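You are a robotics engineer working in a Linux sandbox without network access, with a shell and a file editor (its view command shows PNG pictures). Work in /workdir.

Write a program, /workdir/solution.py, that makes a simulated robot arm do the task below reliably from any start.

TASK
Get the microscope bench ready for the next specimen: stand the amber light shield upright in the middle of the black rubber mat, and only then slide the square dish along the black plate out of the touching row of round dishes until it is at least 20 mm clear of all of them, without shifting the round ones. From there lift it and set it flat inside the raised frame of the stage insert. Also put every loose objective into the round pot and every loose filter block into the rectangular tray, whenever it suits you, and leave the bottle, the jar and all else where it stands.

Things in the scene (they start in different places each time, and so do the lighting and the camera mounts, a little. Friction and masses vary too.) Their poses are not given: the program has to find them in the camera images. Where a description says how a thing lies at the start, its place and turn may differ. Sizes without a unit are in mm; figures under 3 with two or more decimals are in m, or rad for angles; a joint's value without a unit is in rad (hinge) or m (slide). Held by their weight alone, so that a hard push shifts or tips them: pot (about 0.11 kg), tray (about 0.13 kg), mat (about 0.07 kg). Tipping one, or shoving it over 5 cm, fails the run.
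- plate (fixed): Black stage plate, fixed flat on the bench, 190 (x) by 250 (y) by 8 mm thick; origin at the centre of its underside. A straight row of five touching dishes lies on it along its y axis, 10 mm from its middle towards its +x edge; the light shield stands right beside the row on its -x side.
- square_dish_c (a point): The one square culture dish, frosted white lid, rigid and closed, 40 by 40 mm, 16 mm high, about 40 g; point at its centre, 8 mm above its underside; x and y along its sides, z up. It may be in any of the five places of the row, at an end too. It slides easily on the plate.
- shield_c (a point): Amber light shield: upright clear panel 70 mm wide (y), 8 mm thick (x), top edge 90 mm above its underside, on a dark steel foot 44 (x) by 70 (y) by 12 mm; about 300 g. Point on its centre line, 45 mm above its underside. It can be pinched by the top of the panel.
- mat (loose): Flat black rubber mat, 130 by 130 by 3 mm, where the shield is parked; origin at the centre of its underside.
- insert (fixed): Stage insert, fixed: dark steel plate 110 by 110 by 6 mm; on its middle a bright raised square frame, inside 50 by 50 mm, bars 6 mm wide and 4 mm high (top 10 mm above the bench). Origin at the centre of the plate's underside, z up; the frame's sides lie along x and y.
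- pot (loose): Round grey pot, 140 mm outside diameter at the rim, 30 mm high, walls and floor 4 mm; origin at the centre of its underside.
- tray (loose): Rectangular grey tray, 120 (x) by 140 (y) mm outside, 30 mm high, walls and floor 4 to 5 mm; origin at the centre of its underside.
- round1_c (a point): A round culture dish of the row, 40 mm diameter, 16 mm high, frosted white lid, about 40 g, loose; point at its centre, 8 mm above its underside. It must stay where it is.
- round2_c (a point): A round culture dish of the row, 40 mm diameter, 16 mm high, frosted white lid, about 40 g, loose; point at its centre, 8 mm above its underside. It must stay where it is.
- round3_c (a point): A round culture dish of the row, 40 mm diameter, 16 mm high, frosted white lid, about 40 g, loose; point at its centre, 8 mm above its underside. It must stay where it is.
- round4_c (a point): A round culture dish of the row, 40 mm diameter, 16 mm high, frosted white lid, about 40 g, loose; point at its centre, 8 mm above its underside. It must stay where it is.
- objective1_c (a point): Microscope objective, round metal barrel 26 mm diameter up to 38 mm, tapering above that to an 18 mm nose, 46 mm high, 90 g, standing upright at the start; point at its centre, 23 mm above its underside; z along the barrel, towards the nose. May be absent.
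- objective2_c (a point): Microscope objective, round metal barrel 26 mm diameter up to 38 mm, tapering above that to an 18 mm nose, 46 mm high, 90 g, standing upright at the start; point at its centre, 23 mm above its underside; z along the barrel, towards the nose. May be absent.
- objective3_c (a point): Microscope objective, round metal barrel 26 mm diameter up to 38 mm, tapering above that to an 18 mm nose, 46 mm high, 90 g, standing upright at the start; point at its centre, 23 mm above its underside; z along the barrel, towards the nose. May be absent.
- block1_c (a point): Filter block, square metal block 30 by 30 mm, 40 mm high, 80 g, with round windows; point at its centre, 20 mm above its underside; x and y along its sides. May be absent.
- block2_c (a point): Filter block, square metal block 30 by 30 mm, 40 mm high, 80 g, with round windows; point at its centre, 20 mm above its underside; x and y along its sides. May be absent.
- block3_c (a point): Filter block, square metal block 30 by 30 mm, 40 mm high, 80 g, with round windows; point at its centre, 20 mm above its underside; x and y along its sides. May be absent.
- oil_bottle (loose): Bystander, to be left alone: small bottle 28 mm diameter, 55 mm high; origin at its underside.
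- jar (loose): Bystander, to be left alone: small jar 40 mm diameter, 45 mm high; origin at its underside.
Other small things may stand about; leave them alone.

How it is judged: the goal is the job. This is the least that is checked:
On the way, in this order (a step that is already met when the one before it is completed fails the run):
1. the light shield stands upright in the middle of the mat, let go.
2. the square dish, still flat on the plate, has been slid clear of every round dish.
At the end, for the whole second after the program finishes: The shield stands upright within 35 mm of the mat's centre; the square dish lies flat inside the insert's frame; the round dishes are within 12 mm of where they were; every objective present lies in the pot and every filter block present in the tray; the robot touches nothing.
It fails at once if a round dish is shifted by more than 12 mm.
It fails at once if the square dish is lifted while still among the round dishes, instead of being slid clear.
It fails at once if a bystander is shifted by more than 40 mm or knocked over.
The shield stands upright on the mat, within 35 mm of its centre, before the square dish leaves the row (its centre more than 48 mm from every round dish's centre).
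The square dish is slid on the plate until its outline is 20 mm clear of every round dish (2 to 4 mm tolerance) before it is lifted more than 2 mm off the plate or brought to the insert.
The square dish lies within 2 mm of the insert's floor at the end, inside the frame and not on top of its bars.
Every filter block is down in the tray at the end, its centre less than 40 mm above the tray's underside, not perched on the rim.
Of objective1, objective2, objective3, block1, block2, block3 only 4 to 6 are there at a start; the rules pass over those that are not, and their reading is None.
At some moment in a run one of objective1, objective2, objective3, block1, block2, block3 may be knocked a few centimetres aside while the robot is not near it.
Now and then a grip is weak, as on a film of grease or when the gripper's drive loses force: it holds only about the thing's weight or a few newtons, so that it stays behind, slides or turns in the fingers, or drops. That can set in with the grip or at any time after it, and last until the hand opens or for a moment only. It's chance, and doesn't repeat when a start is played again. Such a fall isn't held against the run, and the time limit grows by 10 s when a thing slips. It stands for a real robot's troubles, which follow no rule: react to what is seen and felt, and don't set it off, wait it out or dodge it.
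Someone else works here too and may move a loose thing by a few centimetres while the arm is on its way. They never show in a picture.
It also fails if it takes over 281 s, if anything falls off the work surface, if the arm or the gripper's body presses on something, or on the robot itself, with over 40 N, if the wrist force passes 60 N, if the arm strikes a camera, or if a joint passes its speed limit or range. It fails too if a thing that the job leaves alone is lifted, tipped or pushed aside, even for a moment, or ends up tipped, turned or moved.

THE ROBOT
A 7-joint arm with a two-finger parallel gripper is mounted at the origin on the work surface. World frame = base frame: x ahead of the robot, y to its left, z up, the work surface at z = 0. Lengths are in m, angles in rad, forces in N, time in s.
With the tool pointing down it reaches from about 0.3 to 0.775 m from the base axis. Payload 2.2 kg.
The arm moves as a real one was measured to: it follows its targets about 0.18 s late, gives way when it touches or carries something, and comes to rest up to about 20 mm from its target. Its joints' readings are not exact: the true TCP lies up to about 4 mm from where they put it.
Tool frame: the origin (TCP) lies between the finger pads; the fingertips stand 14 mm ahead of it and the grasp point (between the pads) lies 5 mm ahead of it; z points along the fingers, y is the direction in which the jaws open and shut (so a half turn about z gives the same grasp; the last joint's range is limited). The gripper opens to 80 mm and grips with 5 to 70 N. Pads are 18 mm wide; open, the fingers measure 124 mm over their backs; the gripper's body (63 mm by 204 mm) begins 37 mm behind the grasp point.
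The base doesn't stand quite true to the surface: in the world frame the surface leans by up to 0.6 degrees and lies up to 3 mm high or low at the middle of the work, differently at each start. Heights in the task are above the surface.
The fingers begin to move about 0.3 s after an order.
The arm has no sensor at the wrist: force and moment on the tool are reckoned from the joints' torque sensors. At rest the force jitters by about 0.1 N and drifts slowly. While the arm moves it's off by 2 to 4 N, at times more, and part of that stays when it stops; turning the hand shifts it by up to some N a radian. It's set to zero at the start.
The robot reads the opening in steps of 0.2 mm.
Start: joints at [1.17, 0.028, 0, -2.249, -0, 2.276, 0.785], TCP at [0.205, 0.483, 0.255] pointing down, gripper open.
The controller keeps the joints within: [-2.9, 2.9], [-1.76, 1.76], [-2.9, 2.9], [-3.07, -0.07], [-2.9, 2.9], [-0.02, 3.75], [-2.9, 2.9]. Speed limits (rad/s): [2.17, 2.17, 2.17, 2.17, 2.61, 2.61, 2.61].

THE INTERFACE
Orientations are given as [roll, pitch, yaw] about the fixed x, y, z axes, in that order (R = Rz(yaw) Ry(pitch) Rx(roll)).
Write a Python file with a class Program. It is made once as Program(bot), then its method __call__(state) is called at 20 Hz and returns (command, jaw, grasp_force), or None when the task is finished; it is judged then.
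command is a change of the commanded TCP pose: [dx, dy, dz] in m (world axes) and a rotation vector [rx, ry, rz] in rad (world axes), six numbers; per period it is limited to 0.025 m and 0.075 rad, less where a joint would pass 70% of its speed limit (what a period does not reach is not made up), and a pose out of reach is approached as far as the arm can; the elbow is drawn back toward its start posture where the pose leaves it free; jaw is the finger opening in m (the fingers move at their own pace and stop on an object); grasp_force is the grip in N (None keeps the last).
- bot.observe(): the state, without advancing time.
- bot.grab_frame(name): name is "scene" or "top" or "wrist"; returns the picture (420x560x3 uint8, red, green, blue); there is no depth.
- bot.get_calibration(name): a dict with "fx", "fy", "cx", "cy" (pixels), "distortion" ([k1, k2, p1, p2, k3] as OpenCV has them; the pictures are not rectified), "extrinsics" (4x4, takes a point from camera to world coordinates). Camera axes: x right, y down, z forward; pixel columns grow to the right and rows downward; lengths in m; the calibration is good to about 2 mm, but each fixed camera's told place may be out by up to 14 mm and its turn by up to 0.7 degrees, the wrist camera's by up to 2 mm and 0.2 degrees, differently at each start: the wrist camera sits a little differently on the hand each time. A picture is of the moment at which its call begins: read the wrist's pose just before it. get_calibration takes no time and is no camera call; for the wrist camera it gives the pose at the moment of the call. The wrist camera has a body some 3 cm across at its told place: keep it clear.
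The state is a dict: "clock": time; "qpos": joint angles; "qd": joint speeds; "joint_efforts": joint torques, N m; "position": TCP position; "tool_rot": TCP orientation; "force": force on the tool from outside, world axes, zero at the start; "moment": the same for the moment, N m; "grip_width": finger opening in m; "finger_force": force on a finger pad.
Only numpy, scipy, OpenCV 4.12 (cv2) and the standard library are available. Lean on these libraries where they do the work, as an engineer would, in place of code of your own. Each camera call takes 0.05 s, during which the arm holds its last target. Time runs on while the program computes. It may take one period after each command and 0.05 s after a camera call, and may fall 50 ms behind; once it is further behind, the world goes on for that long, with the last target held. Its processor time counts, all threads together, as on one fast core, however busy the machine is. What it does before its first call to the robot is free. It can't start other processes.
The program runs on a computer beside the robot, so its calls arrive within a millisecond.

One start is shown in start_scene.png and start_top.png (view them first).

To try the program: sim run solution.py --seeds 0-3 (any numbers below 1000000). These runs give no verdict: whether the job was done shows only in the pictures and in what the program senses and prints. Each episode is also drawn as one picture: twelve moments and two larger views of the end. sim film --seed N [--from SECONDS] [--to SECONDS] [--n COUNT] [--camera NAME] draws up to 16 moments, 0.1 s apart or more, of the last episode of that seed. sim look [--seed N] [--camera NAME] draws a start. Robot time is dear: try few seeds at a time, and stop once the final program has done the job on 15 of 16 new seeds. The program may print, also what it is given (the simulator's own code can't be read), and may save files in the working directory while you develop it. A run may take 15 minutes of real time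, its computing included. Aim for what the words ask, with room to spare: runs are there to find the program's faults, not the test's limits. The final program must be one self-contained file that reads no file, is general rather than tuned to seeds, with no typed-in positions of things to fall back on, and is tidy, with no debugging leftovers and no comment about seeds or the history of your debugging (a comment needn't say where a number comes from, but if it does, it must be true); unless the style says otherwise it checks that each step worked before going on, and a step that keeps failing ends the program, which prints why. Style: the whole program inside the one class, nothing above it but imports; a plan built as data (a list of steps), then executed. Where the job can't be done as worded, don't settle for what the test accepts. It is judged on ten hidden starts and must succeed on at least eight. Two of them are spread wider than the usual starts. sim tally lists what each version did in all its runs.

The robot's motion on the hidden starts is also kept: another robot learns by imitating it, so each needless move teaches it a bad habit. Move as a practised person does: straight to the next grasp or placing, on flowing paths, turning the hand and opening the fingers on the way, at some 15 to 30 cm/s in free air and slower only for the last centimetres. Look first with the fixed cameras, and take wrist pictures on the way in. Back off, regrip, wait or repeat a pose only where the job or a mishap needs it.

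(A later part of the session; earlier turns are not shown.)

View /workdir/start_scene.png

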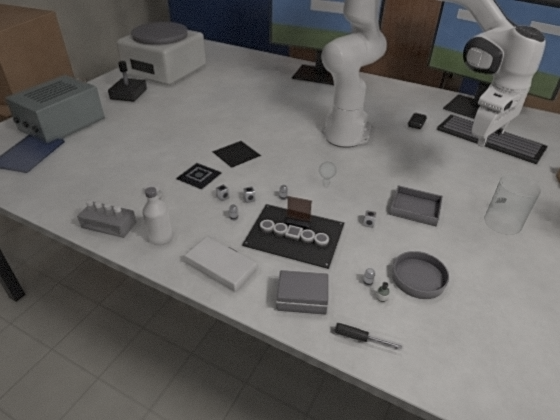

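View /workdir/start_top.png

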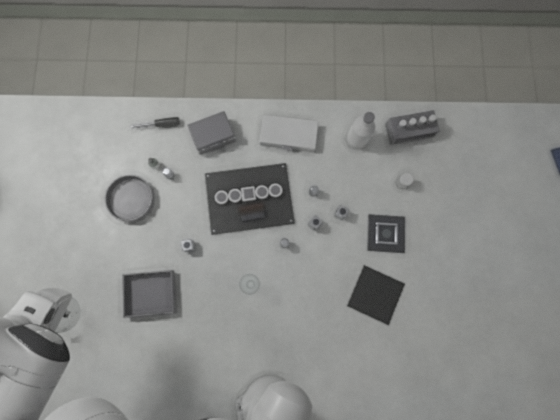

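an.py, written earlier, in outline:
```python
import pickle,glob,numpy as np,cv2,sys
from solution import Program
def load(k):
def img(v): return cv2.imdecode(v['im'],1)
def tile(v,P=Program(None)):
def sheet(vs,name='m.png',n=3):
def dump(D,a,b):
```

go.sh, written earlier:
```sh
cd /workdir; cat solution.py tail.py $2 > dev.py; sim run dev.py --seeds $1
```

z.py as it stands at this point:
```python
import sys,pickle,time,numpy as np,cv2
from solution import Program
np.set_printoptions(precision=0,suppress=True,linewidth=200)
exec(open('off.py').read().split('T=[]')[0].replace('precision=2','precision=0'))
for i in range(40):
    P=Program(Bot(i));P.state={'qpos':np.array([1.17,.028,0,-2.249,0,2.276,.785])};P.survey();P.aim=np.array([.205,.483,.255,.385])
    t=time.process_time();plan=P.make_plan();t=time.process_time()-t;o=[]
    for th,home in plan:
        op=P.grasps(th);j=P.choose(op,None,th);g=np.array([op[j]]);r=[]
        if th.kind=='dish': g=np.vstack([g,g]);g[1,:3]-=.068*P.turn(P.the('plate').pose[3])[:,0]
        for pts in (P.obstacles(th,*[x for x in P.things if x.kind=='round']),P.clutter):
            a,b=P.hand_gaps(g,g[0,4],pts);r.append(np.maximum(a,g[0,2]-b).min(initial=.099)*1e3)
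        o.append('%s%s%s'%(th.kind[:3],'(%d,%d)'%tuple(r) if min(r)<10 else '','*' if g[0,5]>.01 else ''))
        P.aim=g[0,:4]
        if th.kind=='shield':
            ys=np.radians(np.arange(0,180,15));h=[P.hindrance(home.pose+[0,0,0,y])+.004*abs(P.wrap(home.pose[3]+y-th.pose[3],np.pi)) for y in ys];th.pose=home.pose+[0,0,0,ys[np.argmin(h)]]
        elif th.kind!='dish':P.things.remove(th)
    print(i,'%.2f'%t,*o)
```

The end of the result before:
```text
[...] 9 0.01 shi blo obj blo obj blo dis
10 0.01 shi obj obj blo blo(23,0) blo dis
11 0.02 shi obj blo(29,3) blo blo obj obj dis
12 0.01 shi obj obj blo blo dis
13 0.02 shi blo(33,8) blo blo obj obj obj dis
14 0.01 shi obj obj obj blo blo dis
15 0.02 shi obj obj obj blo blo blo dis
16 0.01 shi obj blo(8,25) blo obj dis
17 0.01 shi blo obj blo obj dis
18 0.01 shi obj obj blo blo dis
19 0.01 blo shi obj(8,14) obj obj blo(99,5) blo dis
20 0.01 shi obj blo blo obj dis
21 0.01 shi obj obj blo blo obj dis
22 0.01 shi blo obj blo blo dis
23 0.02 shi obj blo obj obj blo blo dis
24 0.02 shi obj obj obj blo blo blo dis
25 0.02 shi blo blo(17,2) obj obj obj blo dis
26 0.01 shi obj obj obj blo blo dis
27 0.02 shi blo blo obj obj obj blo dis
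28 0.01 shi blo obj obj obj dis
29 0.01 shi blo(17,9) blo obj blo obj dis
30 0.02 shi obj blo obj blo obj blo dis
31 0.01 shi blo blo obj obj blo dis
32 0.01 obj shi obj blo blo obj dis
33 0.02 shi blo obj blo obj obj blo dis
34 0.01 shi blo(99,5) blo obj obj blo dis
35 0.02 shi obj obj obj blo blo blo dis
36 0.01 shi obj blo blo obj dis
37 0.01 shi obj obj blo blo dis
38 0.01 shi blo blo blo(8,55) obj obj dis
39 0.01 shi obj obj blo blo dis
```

```bash
cd /workdir && cat > z.py <<'E'
from an import *
from scipy.optimize import least_squares
P=Program(None)
D=load(12240)
T=[v for v in D['V'] if v['name']=='top'][0];S=[v for v in D['V'] if v['name']=='scene'][0]
def tri(a,b):
    r=least_squares(lambda p:np.r_[P.View(T['cal']).project(p)-a,P.View(S['cal']).project(p)-b],[.5,0,.05]);print(r.x*1e3,r.fun)
tri((350,104),(155,209)); tri((36,314),(515,177)); tri((59,311),(509,212));tri((430,121),(90,212))
exec(open('off.py').read().split('T=[]')[0].split('import Program')[1])
A=[]
for i in range(40):
    P=Program(Bot(i));P.state={'qpos':np.array([1.17,.028,0,-2.249,0,2.276,.785])};P.survey()
    A+=[(t.kind,*t.pose[:2]) for t in P.things]
for k in ('pot','tray','mat','insert','plate','block','objective','jar','bottle'):
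    p=np.array([a[1:] for a in A if a[0]==k])*1e3; print(k,p.min(0),p.max(0),np.hypot(*p.T).min().round(),np.hypot(*p.T).max().round(),'beaker',np.hypot(*(p-[210,650]).T).min().round())
E
OMP_NUM_THREADS=1 python3 z.py
```

```bash
cd /workdir && sh go.sh 5,19,32,18
```

```text
[ 811.1 -197.7  167.9] [-4.   2.5 -4.  -1.1]
[239.9 599.9 145.1] [ 0.6 -0.1  0.6 -0.2]
[238.7 614.6  18.1] [-2.8  0.3 -2.9  0.7]
[ 810.8 -463.    57.9] [-4.2  3.1 -4.6 -1.7]
pot [ 276.06 -499.93] [594.72 483.18] 415.0 687.0 beaker 262.0
tray [ 303.46 -523.85] [567.88 490.24] 407.0 711.0 beaker 246.0
mat [ 325.44 -546.86] [616.95 517.14] 416.0 721.0 beaker 229.0
insert [ 336.06 -475.53] [575.97 469.68] 420.0 711.0 beaker 289.0
plate [ 497.14 -115.98] [661.67 113.52] 497.0 668.0 beaker 644.0
block [ 376.5 -369. ] [663.  348.5] 403.0 707.0 beaker 421.0
objective [ 372.5 -355.5] [695. 367.] 399.0 718.0 beaker 370.0
jar [ 577.5 -523. ] [767.5  54.5] 672.0 854.0 beaker 811.0
bottle [577.5 302. ] [685. 477.] 679.0 805.0 beaker 431.0
```

```text
seed 5: ran (54.94 s, 1.84 s of it while the program computed)
  peaks (forces smoothed over 0.04 s; joint_speed as a share of its limit): {'wrist_N': 14.73, 'joint_speed': 0.58}
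  printed:
    0.00 survey fla bot blo blo blo jar obj obj
    1.24 plan blo shi obj obj blo blo dis
    8.35 block grasp@4.9 [ 0.2  1.6  0.1 -0. ] room [46.5 99. ] w 29.7 grip [  0.    0.  -31.1   0. ] rel [ 0.7 -0.1 -0.1 -0.1] at [ 1.8 -0.5  4.6]
    15.45 shield grasp@12.1 [ 0.1 -0.6  0.6 -0.1] room [39.3 99. ] w 7.7 grip [  0.    0.  -70.6 -90. ] rel [-1.2  1.   0.1  0.1] at [1.  2.3 2.5]
    21.65 objective grasp@18.3 [ 0.2  0.1  1.  -0.1] room [17.1 99. ] w 25.2 grip [  0.   0. -32. -90.] rel [ 0.5  0.1 -1.6  0.1] at [ 1.7 33.6  3.5]
    27.90 objective grasp@24.5 [ 0.3 -0.1  1.   0.1] room [21.7 99. ] w 25.2 grip [  0.   0. -32.  -0.] rel [ 0.3 -0.2 -2.1  0.1] at [-26.  -16.6   3.2]
    36.33 block grasp@32.7 [0.  0.1 0.8 0.2] room [23.4 10.7] w 30.0 grip [  0.    0.  -31.8  -0. ] rel [ 0.6 -0.  -0.7 -0.2] at [  1.8 -37.9   3.9]
    42.88 block grasp@39.3 [0.2 0.3 0.9 0.3] room [12.9 20.9] w 29.7 grip [  0.    0.  -31.9  -0. ] rel [ 1.1 -0.5 -1.  -0. ] at [ 1.9 40.1  4.4]
    46.83   slide min [-57.   -7.   -5.4] max [0.9 0.5 0.1]
    Weak grip on the dish at 46.9 s: gripping it anew
    52.13 dish grasp@45.4 [ 0.2 -0.5  0.6  0.2] room [18.8 99. ] w 39.7 grip [  0.7   0.  -16.  -90. ] rel [ 0.7 -0.3  4.1  0.1] at [ 2.2 -1.1  6.5]
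    52.93 END #6389 ['dish', 'shield', 'block', 'block', 'block', 'objective', 'objective'] reg [ 8.7 -0.2  0.8  2.8  0.9 -2.  -0.1 -1.5] cpu max 0.414
seed 19: ran (66.11 s, 4.16 s of it while the program computed)
  peaks (forces smoothed over 0.04 s; joint_speed as a share of its limit): {'wrist_N': 14.68, 'joint_speed': 0.62}; upsets: ['block3 knocked at 12.7 s']
  printed:
    0.00 survey fla bot blo blo blo obj obj obj jar
    1.43 plan blo shi obj obj obj blo blo dis
    2.53   jump tray [ 17.  -12.2  -2.8  -2.2]
    2.83   jump block [ 11.6 -17.5  -2.5  -7.8]
    9.53 block grasp@6.4 [ 0.6 -0.1 -0.8  0.1] room [33.4 99. ] w 29.7 grip [  0.    0.  -30.2 -90. ] rel [ 0.1  0.7 -2.2 -0.3] at [0.7 0.3 4.2]
    17.14 shield grasp@13.7 [-0.3  0.8  0.6 -0. ] room [39.1 99. ] w 7.7 grip [  0.    0.  -70.6 -90. ] rel [0.  0.1 1.  0.1] at [-1.   0.6  2.8]
    25.84 objective grasp@20.1 [0.2 0.  1.  0.1] room [ 7.2 12.8] w 25.2 grip [  0.   0. -32.  -0.] rel [ 0.6  0.5 -1.4  0. ] at [28.5 16.1  4.5]
    26.85   jump block [-32.5 -10.   -2.   -7.9]
    32.70 objective grasp@28.9 [ 0.4 -0.   0.9  0. ] room [15.5 19.9] w 25.2 grip [  0.    0.  -31.9  -0. ] rel [ 0.5 -0.7 -3.1 -0.1] at [-28.  -16.7   4.6]
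    36.95   jump objective [-2.2 -9.8  1.2  0. ]
    39.75 objective grasp@35.9 [ 0.1 -0.5  0.7 -0. ] room [22.8 99. ] w 25.2 grip [  0.    0.  -31.7  -0. ] rel [ 1.3  0.   0.1 -0.1] at [-13.4  27.3   4.5]
    40.10   jump objective [ 5.2 12.  -1.1  0. ]
    47.62 block grasp@43.2 [ 1.4 -0.4 -0.3  0. ] room [99.  32.3] w 30.0 grip [  0.    0.  -30.7  90. ] rel [ 0.2  0.2  0.2 -0. ] at [  2.8 -37.7   5.9]
    54.91 block grasp@50.8 [0.9 1.3 0.5 0.3] room [42.8 99. ] w 29.7 grip [  0.    0.  -31.5  -0. ] rel [ 0.1  0.7 -1.  -0.1] at [ 0.7 39.4  5.1]
    59.71   slide min [-59.7  -2.1  -0.5] max [0.5 1.3 0.1]
    63.26 dish grasp@58.3 [ 0.2  0.5  0.6 -0.2] room [18.5 99. ] w 39.7 grip [  0.1   0.  -20.6 -90. ] rel [ 0.4 -0.2  0.7 -0.1] at [1.1 0.3 9. ]
    64.06 END #6391 ['dish', 'shield', 'block', 'block', 'block', 'objective', 'objective', 'objective'] reg [  5.2 -13.4   4.9  -4.1   3.2  -2.2   4.1  -1.7] cpu max 0.415
seed 32: ran (63.53 s, 4.18 s of it while the program computed)
  peaks (forces smoothed over 0.04 s; joint_speed as a share of its limit): {'wrist_N': 26.61, 'joint_speed': 0.39}; upsets: ['block2 knocked at 24.9 s']
  printed:
    0.00 survey fla bot blo blo obj obj obj jar
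    1.59 plan obj shi obj blo blo obj dis
    2.79   jump objective [ 17.5 -28.1   0.    0. ]
    3.69   jump objective [ 14.  -24.   -0.1   0. ]
    7.79   jump round [ 14.9 -18.9  -0.3   0. ]
    8.39   jump pot [ 13.9 -12.5   2.6   0. ]
    8.39   jump block [ 18.  -12.3   1.7  13.5]
    11.19 objective grasp@5.3 [-0.1  0.1  0.7  0.2] room [17.2 99. ] w 25.2 grip [  0.    0.  -31.7  -0. ] rel [-0.  -0.4 -4.9  0.3] at [31.4 -0.3  4.2]
    12.59   jump shield [ 14.7 -14.3   0.5  -1.6]
    12.59   jump plate [ 13.2 -12.5   1.1  -0.7]
    18.81 shield grasp@14.9 [ 0.2 -0.2  0.8 -0.3] room [39.6 99. ] w 7.7 grip [  0.    0.  -70.8 -90. ] rel [ 0.1 -0.1  0.2  0. ] at [0.1 0.3 2.4]
    24.11   jump objective [-0.6 -9.7 -1.3  0. ]
    26.71 objective grasp@21.5 [ 0.4  0.2  1.  -0. ] room [34.6 26.7] w 25.2 grip [  0.   0. -32. -90.] rel [ 0.6 -0.  -0.  -0.1] at [-14.4 -28.2   4.5]
    27.55   jump block [-38.5  16.1  -1.4   3.2]
    Setback at 31.4 s, block to tray: the fingers closed to 37 mm
    32.23   jump block [-1.2 -8.2  0.8  9.8]
    38.38 block grasp@34.9 [ 0.2 -0.6 -0.5  0.1] room [10.7 99. ] w 29.7 grip [  0.    0.  -30.5  -0. ] rel [ 0.4 -0.8 -0.3 -0. ] at [ 0.8 40.5  4.5]
    45.70 block grasp@41.8 [ 1.1 -1.8  0.6  0. ] room [36.6 99. ] w 29.7 grip [  0.    0.  -31.6 -90. ] rel [ 0.5 -0.5 -0.7 -0. ] at [  0.8 -37.5   4.4]
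    52.40 objective grasp@49.0 [ 0.3 -0.4  0.7  0. ] room [45. 99.] w 25.2 grip [  0.    0.  -31.7 -90. ] rel [ 0.9 -0.6  1.7 -0. ] at [ 0.9 31.   5.1]
    57.41   slide min [-57.3   0.   -0.5] max [1.  6.3 0.1]
    60.61 dish grasp@56.0 [ 0.1 -0.5  0.8  0.1] room [24.9 20.2] w 39.7 grip [  1.2   0.  -20.8 -90. ] rel [1.6 0.9 1.2 0.1] at [1.8 1.7 8.9]
    61.41 END #6392 ['dish', 'shield', 'block', 'block', 'objective', 'objective', 'objective'] reg [ 13.2 -12.5  -0.9   0.7  -0.1  -5.7   0.8  -4.1] cpu max 0.87
seed 18: ran (50.44 s, 2.44 s of it while the program computed)
  peaks (forces smoothed over 0.04 s; joint_speed as a share of its limit): {'wrist_N': 10.87, 'joint_speed': 0.57}; upsets: ['mat was moved 35 mm at 7.1 s', 'objective3 knocked at 8.0 s']
  printed:
    0.00 survey bot blo blo jar obj obj
    1.48 plan shi obj obj blo blo dis
    7.22   jump mat [27.9 21.3  1.2 -1.7]
    9.63 shield grasp@6.2 [0.4 0.2 0.9 0.3] room [42.5 99. ] w 7.7 grip [  0.    0.  -70.9 -90. ] rel [ 0.2  0.1 -0.4  0. ] at [ 0.5 -1.5  3.8]
    17.78 objective grasp@12.3 [ 0.3  0.2  0.6 -0.1] room [29.6 99. ] w 25.2 grip [  0.    0.  -31.6 -90. ] rel [0.5 0.  4.9 0.2] at [ 3.  31.1  4.3]
    18.88   jump objective [-19.8 -39.6   2.5   0. ]
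    24.53 objective grasp@21.1 [ 0.2  0.3  0.9 -0.2] room [36.3 22.4] w 25.2 grip [  0.    0.  -31.9 -90. ] rel [ 0.9  0.6 -0.5  0. ] at [ 17.2 -26.8   3.8]
    32.79 block grasp@29.0 [ 0.1 -0.9  0.3  0.2] room [33.6 99. ] w 30.0 grip [  0.    0.  -31.3  -0. ] rel [ 0.7  0.  -0.7 -0.1] at [3.4 0.7 4.9]
    38.71 block grasp@35.5 [ 0.4  0.8  0.2 -0. ] room [21.3 99. ] w 29.7 grip [  0.    0.  -31.2  90. ] rel [ 1.2 -0.8 -0.3  0. ] at [  2.6 -38.2   4.6]
    43.26   slide min [-54.3   0.   -0.6] max [0.8 6.5 0.2]
    47.71 dish grasp@41.9 [ 0.3 -0.6  0.2 -0.2] room [25.3 16. ] w 39.7 grip [  0.   0. -20.  90.] rel [ 1.1 -0.8  0.5  0.2] at [0.9 1.6 7. ]
    48.41 END #6394 ['dish', 'shield', 'block', 'block', 'objective', 'objective'] reg [17.7 -3.1 -2.  -4.2  0.3 -1.  -5.   3.7] cpu max 0.439
seed 5 drawn, picture: /workdir/pics/film_57_5.png
seed 18 drawn, picture: /workdir/pics/film_57_18.png
seed 19 drawn, picture: /workdir/pics/film_57_19.png
seed 32 drawn, picture: /workdir/pics/film_57_32.png
4 run
```

```bash
cd /workdir && sim tally | tail -3; cat > cmp.py <<'E'
from an import *
import sys
rows=[]
for k in sys.argv[1:]:
    D=load(k); T=[v for v in D['V'] if v['name']=='top']; S=[v for v in D['V'] if v['name']=='scene']
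    rows.append(np.hstack([cv2.resize(cv2.convertScaleAbs(img(v)[...,::-1],alpha=1.3)[100:330,60:500],None,fx=1.45,fy=1.45,interpolation=cv2.INTER_CUBIC) for v in (T[0],T[-1],S[-1])]))
cv2.imwrite('m.png',np.vstack(rows))
E
python3 cmp.py 6389 6391 6392 6394; python3 -c "
from an import *
D=load(6392); fits(D,0,9); fits(D,26,35,['block']); dump(D,29.9,32.5)
sheet([v for v in D['V'] if 2.5<v['st']['clock']<4.2][:6]+[v for v in D['V'] if 27.4<v['st']['clock']<33][:9],'n.png')"
```

View /workdir/m.png

View /workdir/n.png

```text
version 7, sl.py: 2 runs, on seeds 2,5; peak wrist force 19 N, highest fall 2 mm, largest shift of a thing to be left alone 3 mm
version 8, dev.py: 4 runs, on seeds 5,18-19,32; peak wrist force 27 N, highest fall 4 mm, largest shift of a thing to be left alone 1 mm
The program as it stands hasn't run.
2.79 z151 objective 0.55 [547.5 308.9   0.    0. ] view 0.59 0.075 None
3.09 z148 objective 0.38 [544.3 313.8  -0.    0. ] view 1.00 0.075 None
3.39 z154 objective 0.53 [546.8 314.5   0.1   0. ] view 1.00 0.075 None
3.39 z154 objective 0.37 [596.6 289.8   0.    0. ] view 1.00 0.045 None
3.69 z157 objective 0.73 [545.  315.5   0.1   0. ] view 1.00 0.075 None
3.69 z157 objective 0.70 [596.5 288.   -0.1   0. ] view 1.00 0.045 None
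3.99 z108 objective 0.65 [543.8 316.5   0.1   0. ] view 1.00 0.075 None
7.79 z123 pot 0.54 [ 560.3 -338.    -1.2    0. ] view 0.45 0.075 [  0.    0.  -31.7  -0. ]
7.79 z123 round 0.61 [ 648.5 -106.1    7.7   -5.2] view 1.00 0.018 [  0.    0.  -31.7  -0. ]
8.09 z123 pot 0.00 [ 556.  -327.1    0.1    0. ] view 0.62 0.075 [  0.    0.  -31.7  -0. ]
8.09 z123 block 0.43 [ 535.3 -189.1   -0.1   80.6] view 1.00 0.045 [  0.    0.  -31.7  -0. ]
8.39 z122 pot 0.74 [ 566.7 -334.2    2.6    0. ] view 0.59 0.075 [  0.    0.  -31.7  -0. ]
8.39 z122 block 0.53 [ 537.5 -189.3    1.7   79.5] view 1.00 0.045 [  0.    0.  -31.7  -0. ]
8.69 z124 pot 0.70 [ 567.1 -333.8    2.5    0. ] view 0.66 0.075 [  0.    0.  -31.7  -0. ]
8.99 z114 pot 0.73 [ 567.3 -332.8    1.     0. ] view 0.59 0.075 [  0.    0.  -31.7  -0. ]
27.26 z138 block 0.39 [ 502.2 -173.2    0.6   81.5] view 0.63 0.075 None
27.55 z147 block 0.54 [ 499.  -173.3    0.3   82.8] view 1.00 0.075 None
27.86 z146 block 0.58 [ 498.1 -173.4    0.4   82.8] view 1.00 0.075 None
28.17 z147 block 0.61 [ 497.  -173.9    0.4   79.9] view 1.00 0.075 None
28.44 z137 block 0.66 [ 497.  -174.4    0.5   80.1] view 1.00 0.075 None
28.74 z118 block 0.67 [ 498.  -174.2    0.9   79.6] view 1.00 0.075 None
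29.04 z111 block 0.64 [ 497.9 -174.4    1.    77.7] view 1.00 0.075 None
29.32 z104 block 0.68 [ 498.2 -174.5    0.8   79.9] view 1.00 0.075 None
29.62 z93 block 0.58 [ 497.9 -175.4   -0.1   83.5] view 1.00 0.075 None
29.91 z86 block 0.57 [ 498.2 -175.4   -0.1   84.8] view 1.00 0.075 None
30.20 z77 block 0.46 [ 498.  -175.    -0.3   84.3] view 1.00 0.075 None
32.23 z142 block 0.72 [ 497.  -183.6    0.8   94.6] view 1.00 0.1 None
32.94 z152 block 0.71 [ 497.2 -183.6    0.7   93.9] view 1.00 0.075 None
33.24 z144 block 0.73 [ 497.  -182.8    0.5   93.7] view 1.00 0.075 None
33.54 z100 block 0.65 [ 497.2 -181.3    0.5   90.8] view 1.00 0.075 None
30.05 pick [ 498.2 -174.4   83.5] aim [ 498.1 -175.4   72.4  100.2] e [-0.3 -0.9  1.2  1.8  0.8 -7. ] F [ 0.1 -0.5  3. ] w 58.1 ff 0.0 jaw 58 cpu 180
30.10 pick [ 498.  -174.7   81.6] aim [ 498.1 -175.4   66.3  100.8] e [-0.1 -0.7  0.1  1.8  1.2 -5.8] F [ 0.1 -0.3  2.6] w 58.1 ff 0.0 jaw 58 cpu 0
30.15 pick [ 497.7 -174.9   79.6] aim [ 498.2 -175.4   60.8  101.2] e [ 0.4 -0.5 -0.9  1.6  1.  -3.6] F [ 0.8 -1.2  2.5] w 58.1 ff 0.0 jaw 58 cpu 0
30.33 pick [ 497.  -174.7   65.7] aim [ 498.2 -175.4   52.1  101.7] e [ 1.2 -0.7 -2.4  0.9  0.8 -2.3] F [2.1 0.4 2. ] w 58.1 ff 0.0 jaw 58 cpu 177
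30.38 pick [ 497.  -174.4   61.6] aim [ 498.2 -175.4   48.4  101.9] e [ 1.2 -1.  -2.1 -0.2  0.  -2.3] F [2.  1.5 1.8] w 58.1 ff 0.0 jaw 58 cpu 0
30.43 pick [ 497.1 -174.2   58.2] aim [ 498.2 -175.4   45.1  101.9] e [ 1.1 -1.2 -1.1 -1.2 -0.9 -3.1] F [1.2 1.5 1.8] w 58.1 ff 0.0 jaw 58 cpu 1
30.48 pick [ 497.5 -174.1   55.2] aim [ 498.2 -175.4   42.2  102. ] e [ 0.7 -1.3 -0.4 -1.4 -0.7 -4.1] F [1.4 0.9 1.8] w 58.1 ff 0.0 jaw 58 cpu 1
30.53 pick [ 498.  -174.1   52.1] aim [ 498.2 -175.4   39.7  102. ] e [ 0.2 -1.3  0.3 -2.   0.3 -2.3] F [1.  0.9 1.5] w 58.1 ff 0.0 jaw 58 cpu 0
30.58 pick [ 498.4 -174.    49. ] aim [ 498.2 -175.4   37.6  102. ] e [-0.2 -1.4 -0.2 -2.8  1.3  0.2] F [1.6 0.6 1.2] w 58.1 ff 0.0 jaw 58 cpu 1
30.63 pick [ 498.5 -174.2   45.9] aim [ 498.2 -175.4   35.8  102. ] e [-0.3 -1.2 -0.5 -3.5  1.6  2.2] F [2.8 1.5 1. ] w 58.1 ff 0.0 jaw 58 cpu 0
30.68 pick [ 498.4 -174.6   43.1] aim [ 498.2 -175.4   34.4  102. ] e [-0.2 -0.8 -0.6 -4.1  1.3  3.9] F [2.1 1.5 1.3] w 58.1 ff 0.0 jaw 58 cpu 0
30.73 pick [ 498.1 -175.1   40.5] aim [ 498.2 -175.4   33.3  102. ] e [ 0.1 -0.3 -0.5 -4.5  0.9  5.5] F [2.2 0.9 0.9] w 58.1 ff 0.0 jaw 58 cpu 0
30.78 pick [ 497.9 -175.7   38. ] aim [ 498.2 -175.4   32.4  102. ] e [ 0.3  0.3 -0.2 -4.8  0.6  6.9] F [2.5 0.7 1.4] w 58.1 ff 0.0 jaw 0.0 cpu 0
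30.83 pick [ 497.8 -176.1   35.8] aim [ 498.2 -175.4   31.9  102. ] e [ 0.4  0.7  0.1 -4.8  0.5  7.8] F [1.8 0.8 1.2] w 58.1 ff 0.0 jaw 0.0 cpu 1
30.88 pick [ 497.8 -176.3   34. ] aim [ 498.2 -175.4   31.5  102. ] e [ 0.5  0.9  0.5 -4.7  0.3  8.1] F [1.7 0.8 0.8] w 58.1 ff 0.0 jaw 0.0 cpu 1
30.93 pick [ 497.8 -176.2   32.5] aim [ 498.2 -175.4   31.2  102. ] e [ 0.4  0.8  0.9 -4.5 -0.1  7.8] F [1.3 0.  0.5] w 58.1 ff 0.0 jaw 0.0 cpu 1
30.98 pick [ 497.8 -175.8   31.4] aim [ 498.2 -175.4   31.1  102. ] e [ 0.4  0.4  1.1 -4.3 -0.9  6.9] F [ 1.  -0.4  0.4] w 58.1 ff 0.0 jaw 0.0 cpu 0
31.03 pick [ 497.8 -175.3   30.7] aim [ 498.2 -175.4   31.   102. ] e [ 0.4 -0.1  1.3 -4.2 -2.   5.7] F [ 0.7 -0.2  0.6] w 58.1 ff 0.0 jaw 0.0 cpu 0
31.08 pick [ 497.8 -174.8   30.3] aim [ 498.2 -175.4   31.   102. ] e [ 0.4 -0.6  1.2 -3.8 -2.8  4.5] F [ 0.6 -0.2  0.1] w 58.1 ff 0.0 jaw 0.0 cpu 0
31.13 pick [ 497.9 -174.5   30.3] aim [ 498.2 -175.4   30.9  102. ] e [ 0.3 -0.9  0.9 -3.3 -2.9  3.6] F [ 0.5 -0.3  0.7] w 55.8 ff 0.0 jaw 0.0 cpu 3
31.18 pick [ 498.1 -174.5   30.4] aim [ 498.2 -175.4   30.9  102. ] e [ 0.1 -0.9  0.7 -2.7 -2.7  3.2] F [ 0.5 -0.3  0.7] w 51.8 ff 0.0 jaw 0.0 cpu 0
31.23 pick [ 498.3 -174.8   30.6] aim [ 498.2 -175.4   30.9  102. ] e [-0.1 -0.6  0.4 -2.  -2.4  3.2] F [ 0.5 -0.   0.7] w 47.2 ff 0.0 jaw 0.0 cpu 0
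31.28 pick [ 498.4 -175.2   30.7] aim [ 498.2 -175.4   30.9  102. ] e [-0.2 -0.2  0.3 -1.5 -2.2  3.6] F [0.6 0.1 0.5] w 42.2 ff 0.0 jaw 0.0 cpu 0
31.33 pick [ 498.5 -175.7   30.8] aim [ 498.2 -175.4   30.9  102. ] e [-0.2  0.2  0.2 -1.  -2.   4.2] F [ 0.8  0.6 -0.4] w 37.5 ff 9.7 jaw 0.0 cpu 1
31.38 pick [ 498.3 -176.    30.8] aim [ 498.2 -175.4   32.9  102. ] e [-0.1  0.6  0.2 -0.7 -2.1  4.5] F [ 0.8  0.8 -0.2] w 36.8 ff 26.9 jaw 80 cpu 3
31.43 pick [ 498.3 -176.2   30.7] aim [ 498.2 -175.4   36.9  102. ] e [-0.1  0.8  0.2 -0.4 -2.2  4.3] F [ 0.7  1.  -0.1] w 36.8 ff 26.8 jaw 80 cpu 2
31.48 pick [ 498.3 -176.2   30.7] aim [ 498.2 -175.4   42.9  102. ] e [-0.1  0.8  0.2 -0.2 -2.2  3.5] F [ 0.6  0.8 -0.1] w 36.8 ff 26.9 jaw 80 cpu 2
31.53 pick [ 498.4 -176.3   31. ] aim [ 498.2 -175.4   50.9  102. ] e [-0.2  0.9 -0.  -0.1 -1.8  2.5] F [ 0.6  0.9 -1.4] w 36.8 ff 26.9 jaw 80 cpu 1
31.58 pick [ 498.8 -176.5   31.9] aim [ 498.2 -175.4   60.9  102. ] e [-0.6  1.1  0.8  0.6 -0.5  1.4] F [ 0.4  0.3 -2.2] w 36.8 ff 26.9 jaw 80 cpu 3
31.63 pick [ 499.4 -176.9   34. ] aim [ 498.2 -175.4   71.9  102. ] e [-1.2  1.5  2.5  1.5  0.5  0.3] F [ 0.3  0.4 -3.1] w 36.8 ff 26.9 jaw 80 cpu 2
31.68 pick [ 500.1 -177.4   38. ] aim [ 498.2 -175.4   82.9  102. ] e [-1.9  2.   4.3  2.4  0.1 -0.4] F [ 0.7  0.  -3.6] w 36.8 ff 26.9 jaw 80 cpu 1
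31.73 pick [ 500.8 -178.2   44.2] aim [ 498.2 -175.4   93.5  102. ] e [-2.6  2.8  6.   3.  -1.5 -0.5] F [ 0.4  0.3 -3.2] w 38.8 ff 0.0 jaw 80 cpu 3
31.78 pick [ 501.9 -179.3   52.9] aim [ 498.2 -175.4  103.2  102. ] e [-3.7  3.9  7.1  3.7 -2.8 -0.1] F [ 0.2 -0.9 -2.7] w 42.9 ff 0.0 jaw 80 cpu 1
31.83 pick [ 503.3 -180.4   63.6] aim [ 498.2 -175.4  112.   102. ] e [-5.   5.   7.2  4.2 -3.1  0.6] F [ 1.  -1.  -2.4] w 47.4 ff 0.0 jaw 80 cpu 1
31.88 pick [ 504.8 -181.1   75.7] aim [ 498.2 -175.4  120.   102. ] e [-6.5  5.7  6.1  4.6 -2.1  1. ] F [ 1.7 -1.4 -1.7] w 52.4 ff 0.0 jaw 80 cpu 1
31.93 pick [ 505.8 -181.2   88.3] aim [ 498.2 -175.4  127.2  102. ] e [-7.6  5.8  4.1  4.5 -0.5  1.2] F [ 1.  -0.9 -2.5] w 57.4 ff 0.0 jaw 80 cpu 1
31.98 pick [ 506.  -180.6  100.6] aim [ 498.2 -175.4  133.5  102. ] e [-7.8  5.2  1.7  4.2  1.   0.9] F [ 1.9 -2.3 -1.4] w 62.4 ff 0.0 jaw 80 cpu 1
32.03 pick [ 505.3 -179.5  111.9] aim [ 498.2 -175.4  139.1  102. ] e [-7.1  4.1 -0.7  3.6  2.   0.5] F [ 1.  -1.9 -1.3] w 67.4 ff 0.0 jaw 80 cpu 2
32.08 pick [ 503.8 -178.2  121.7] aim [ 498.2 -175.4  143.9  102. ] e [-5.6  2.8 -2.5  3.2  2.4 -0.1] F [ 1.3 -1.  -2. ] w 72.4 ff 0.0 jaw 80 cpu 1
32.13 pick [ 501.9 -177.   129.9] aim [ 498.2 -175.4  147.9  102. ] e [-3.7  1.6 -3.5  3.1  2.5 -0.5] F [ 0.4 -0.3 -1.3] w 77.0 ff 0.0 jaw 80 cpu 2
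32.18 pick [ 500.  -176.2  136.5] aim [ 498.2 -175.4  151.2  102. ] e [-1.8  0.7 -3.6  3.1  2.5 -0.7] F [ 0.5 -1.6 -0.4] w 79.0 ff 0.0 jaw 80 cpu 1
```

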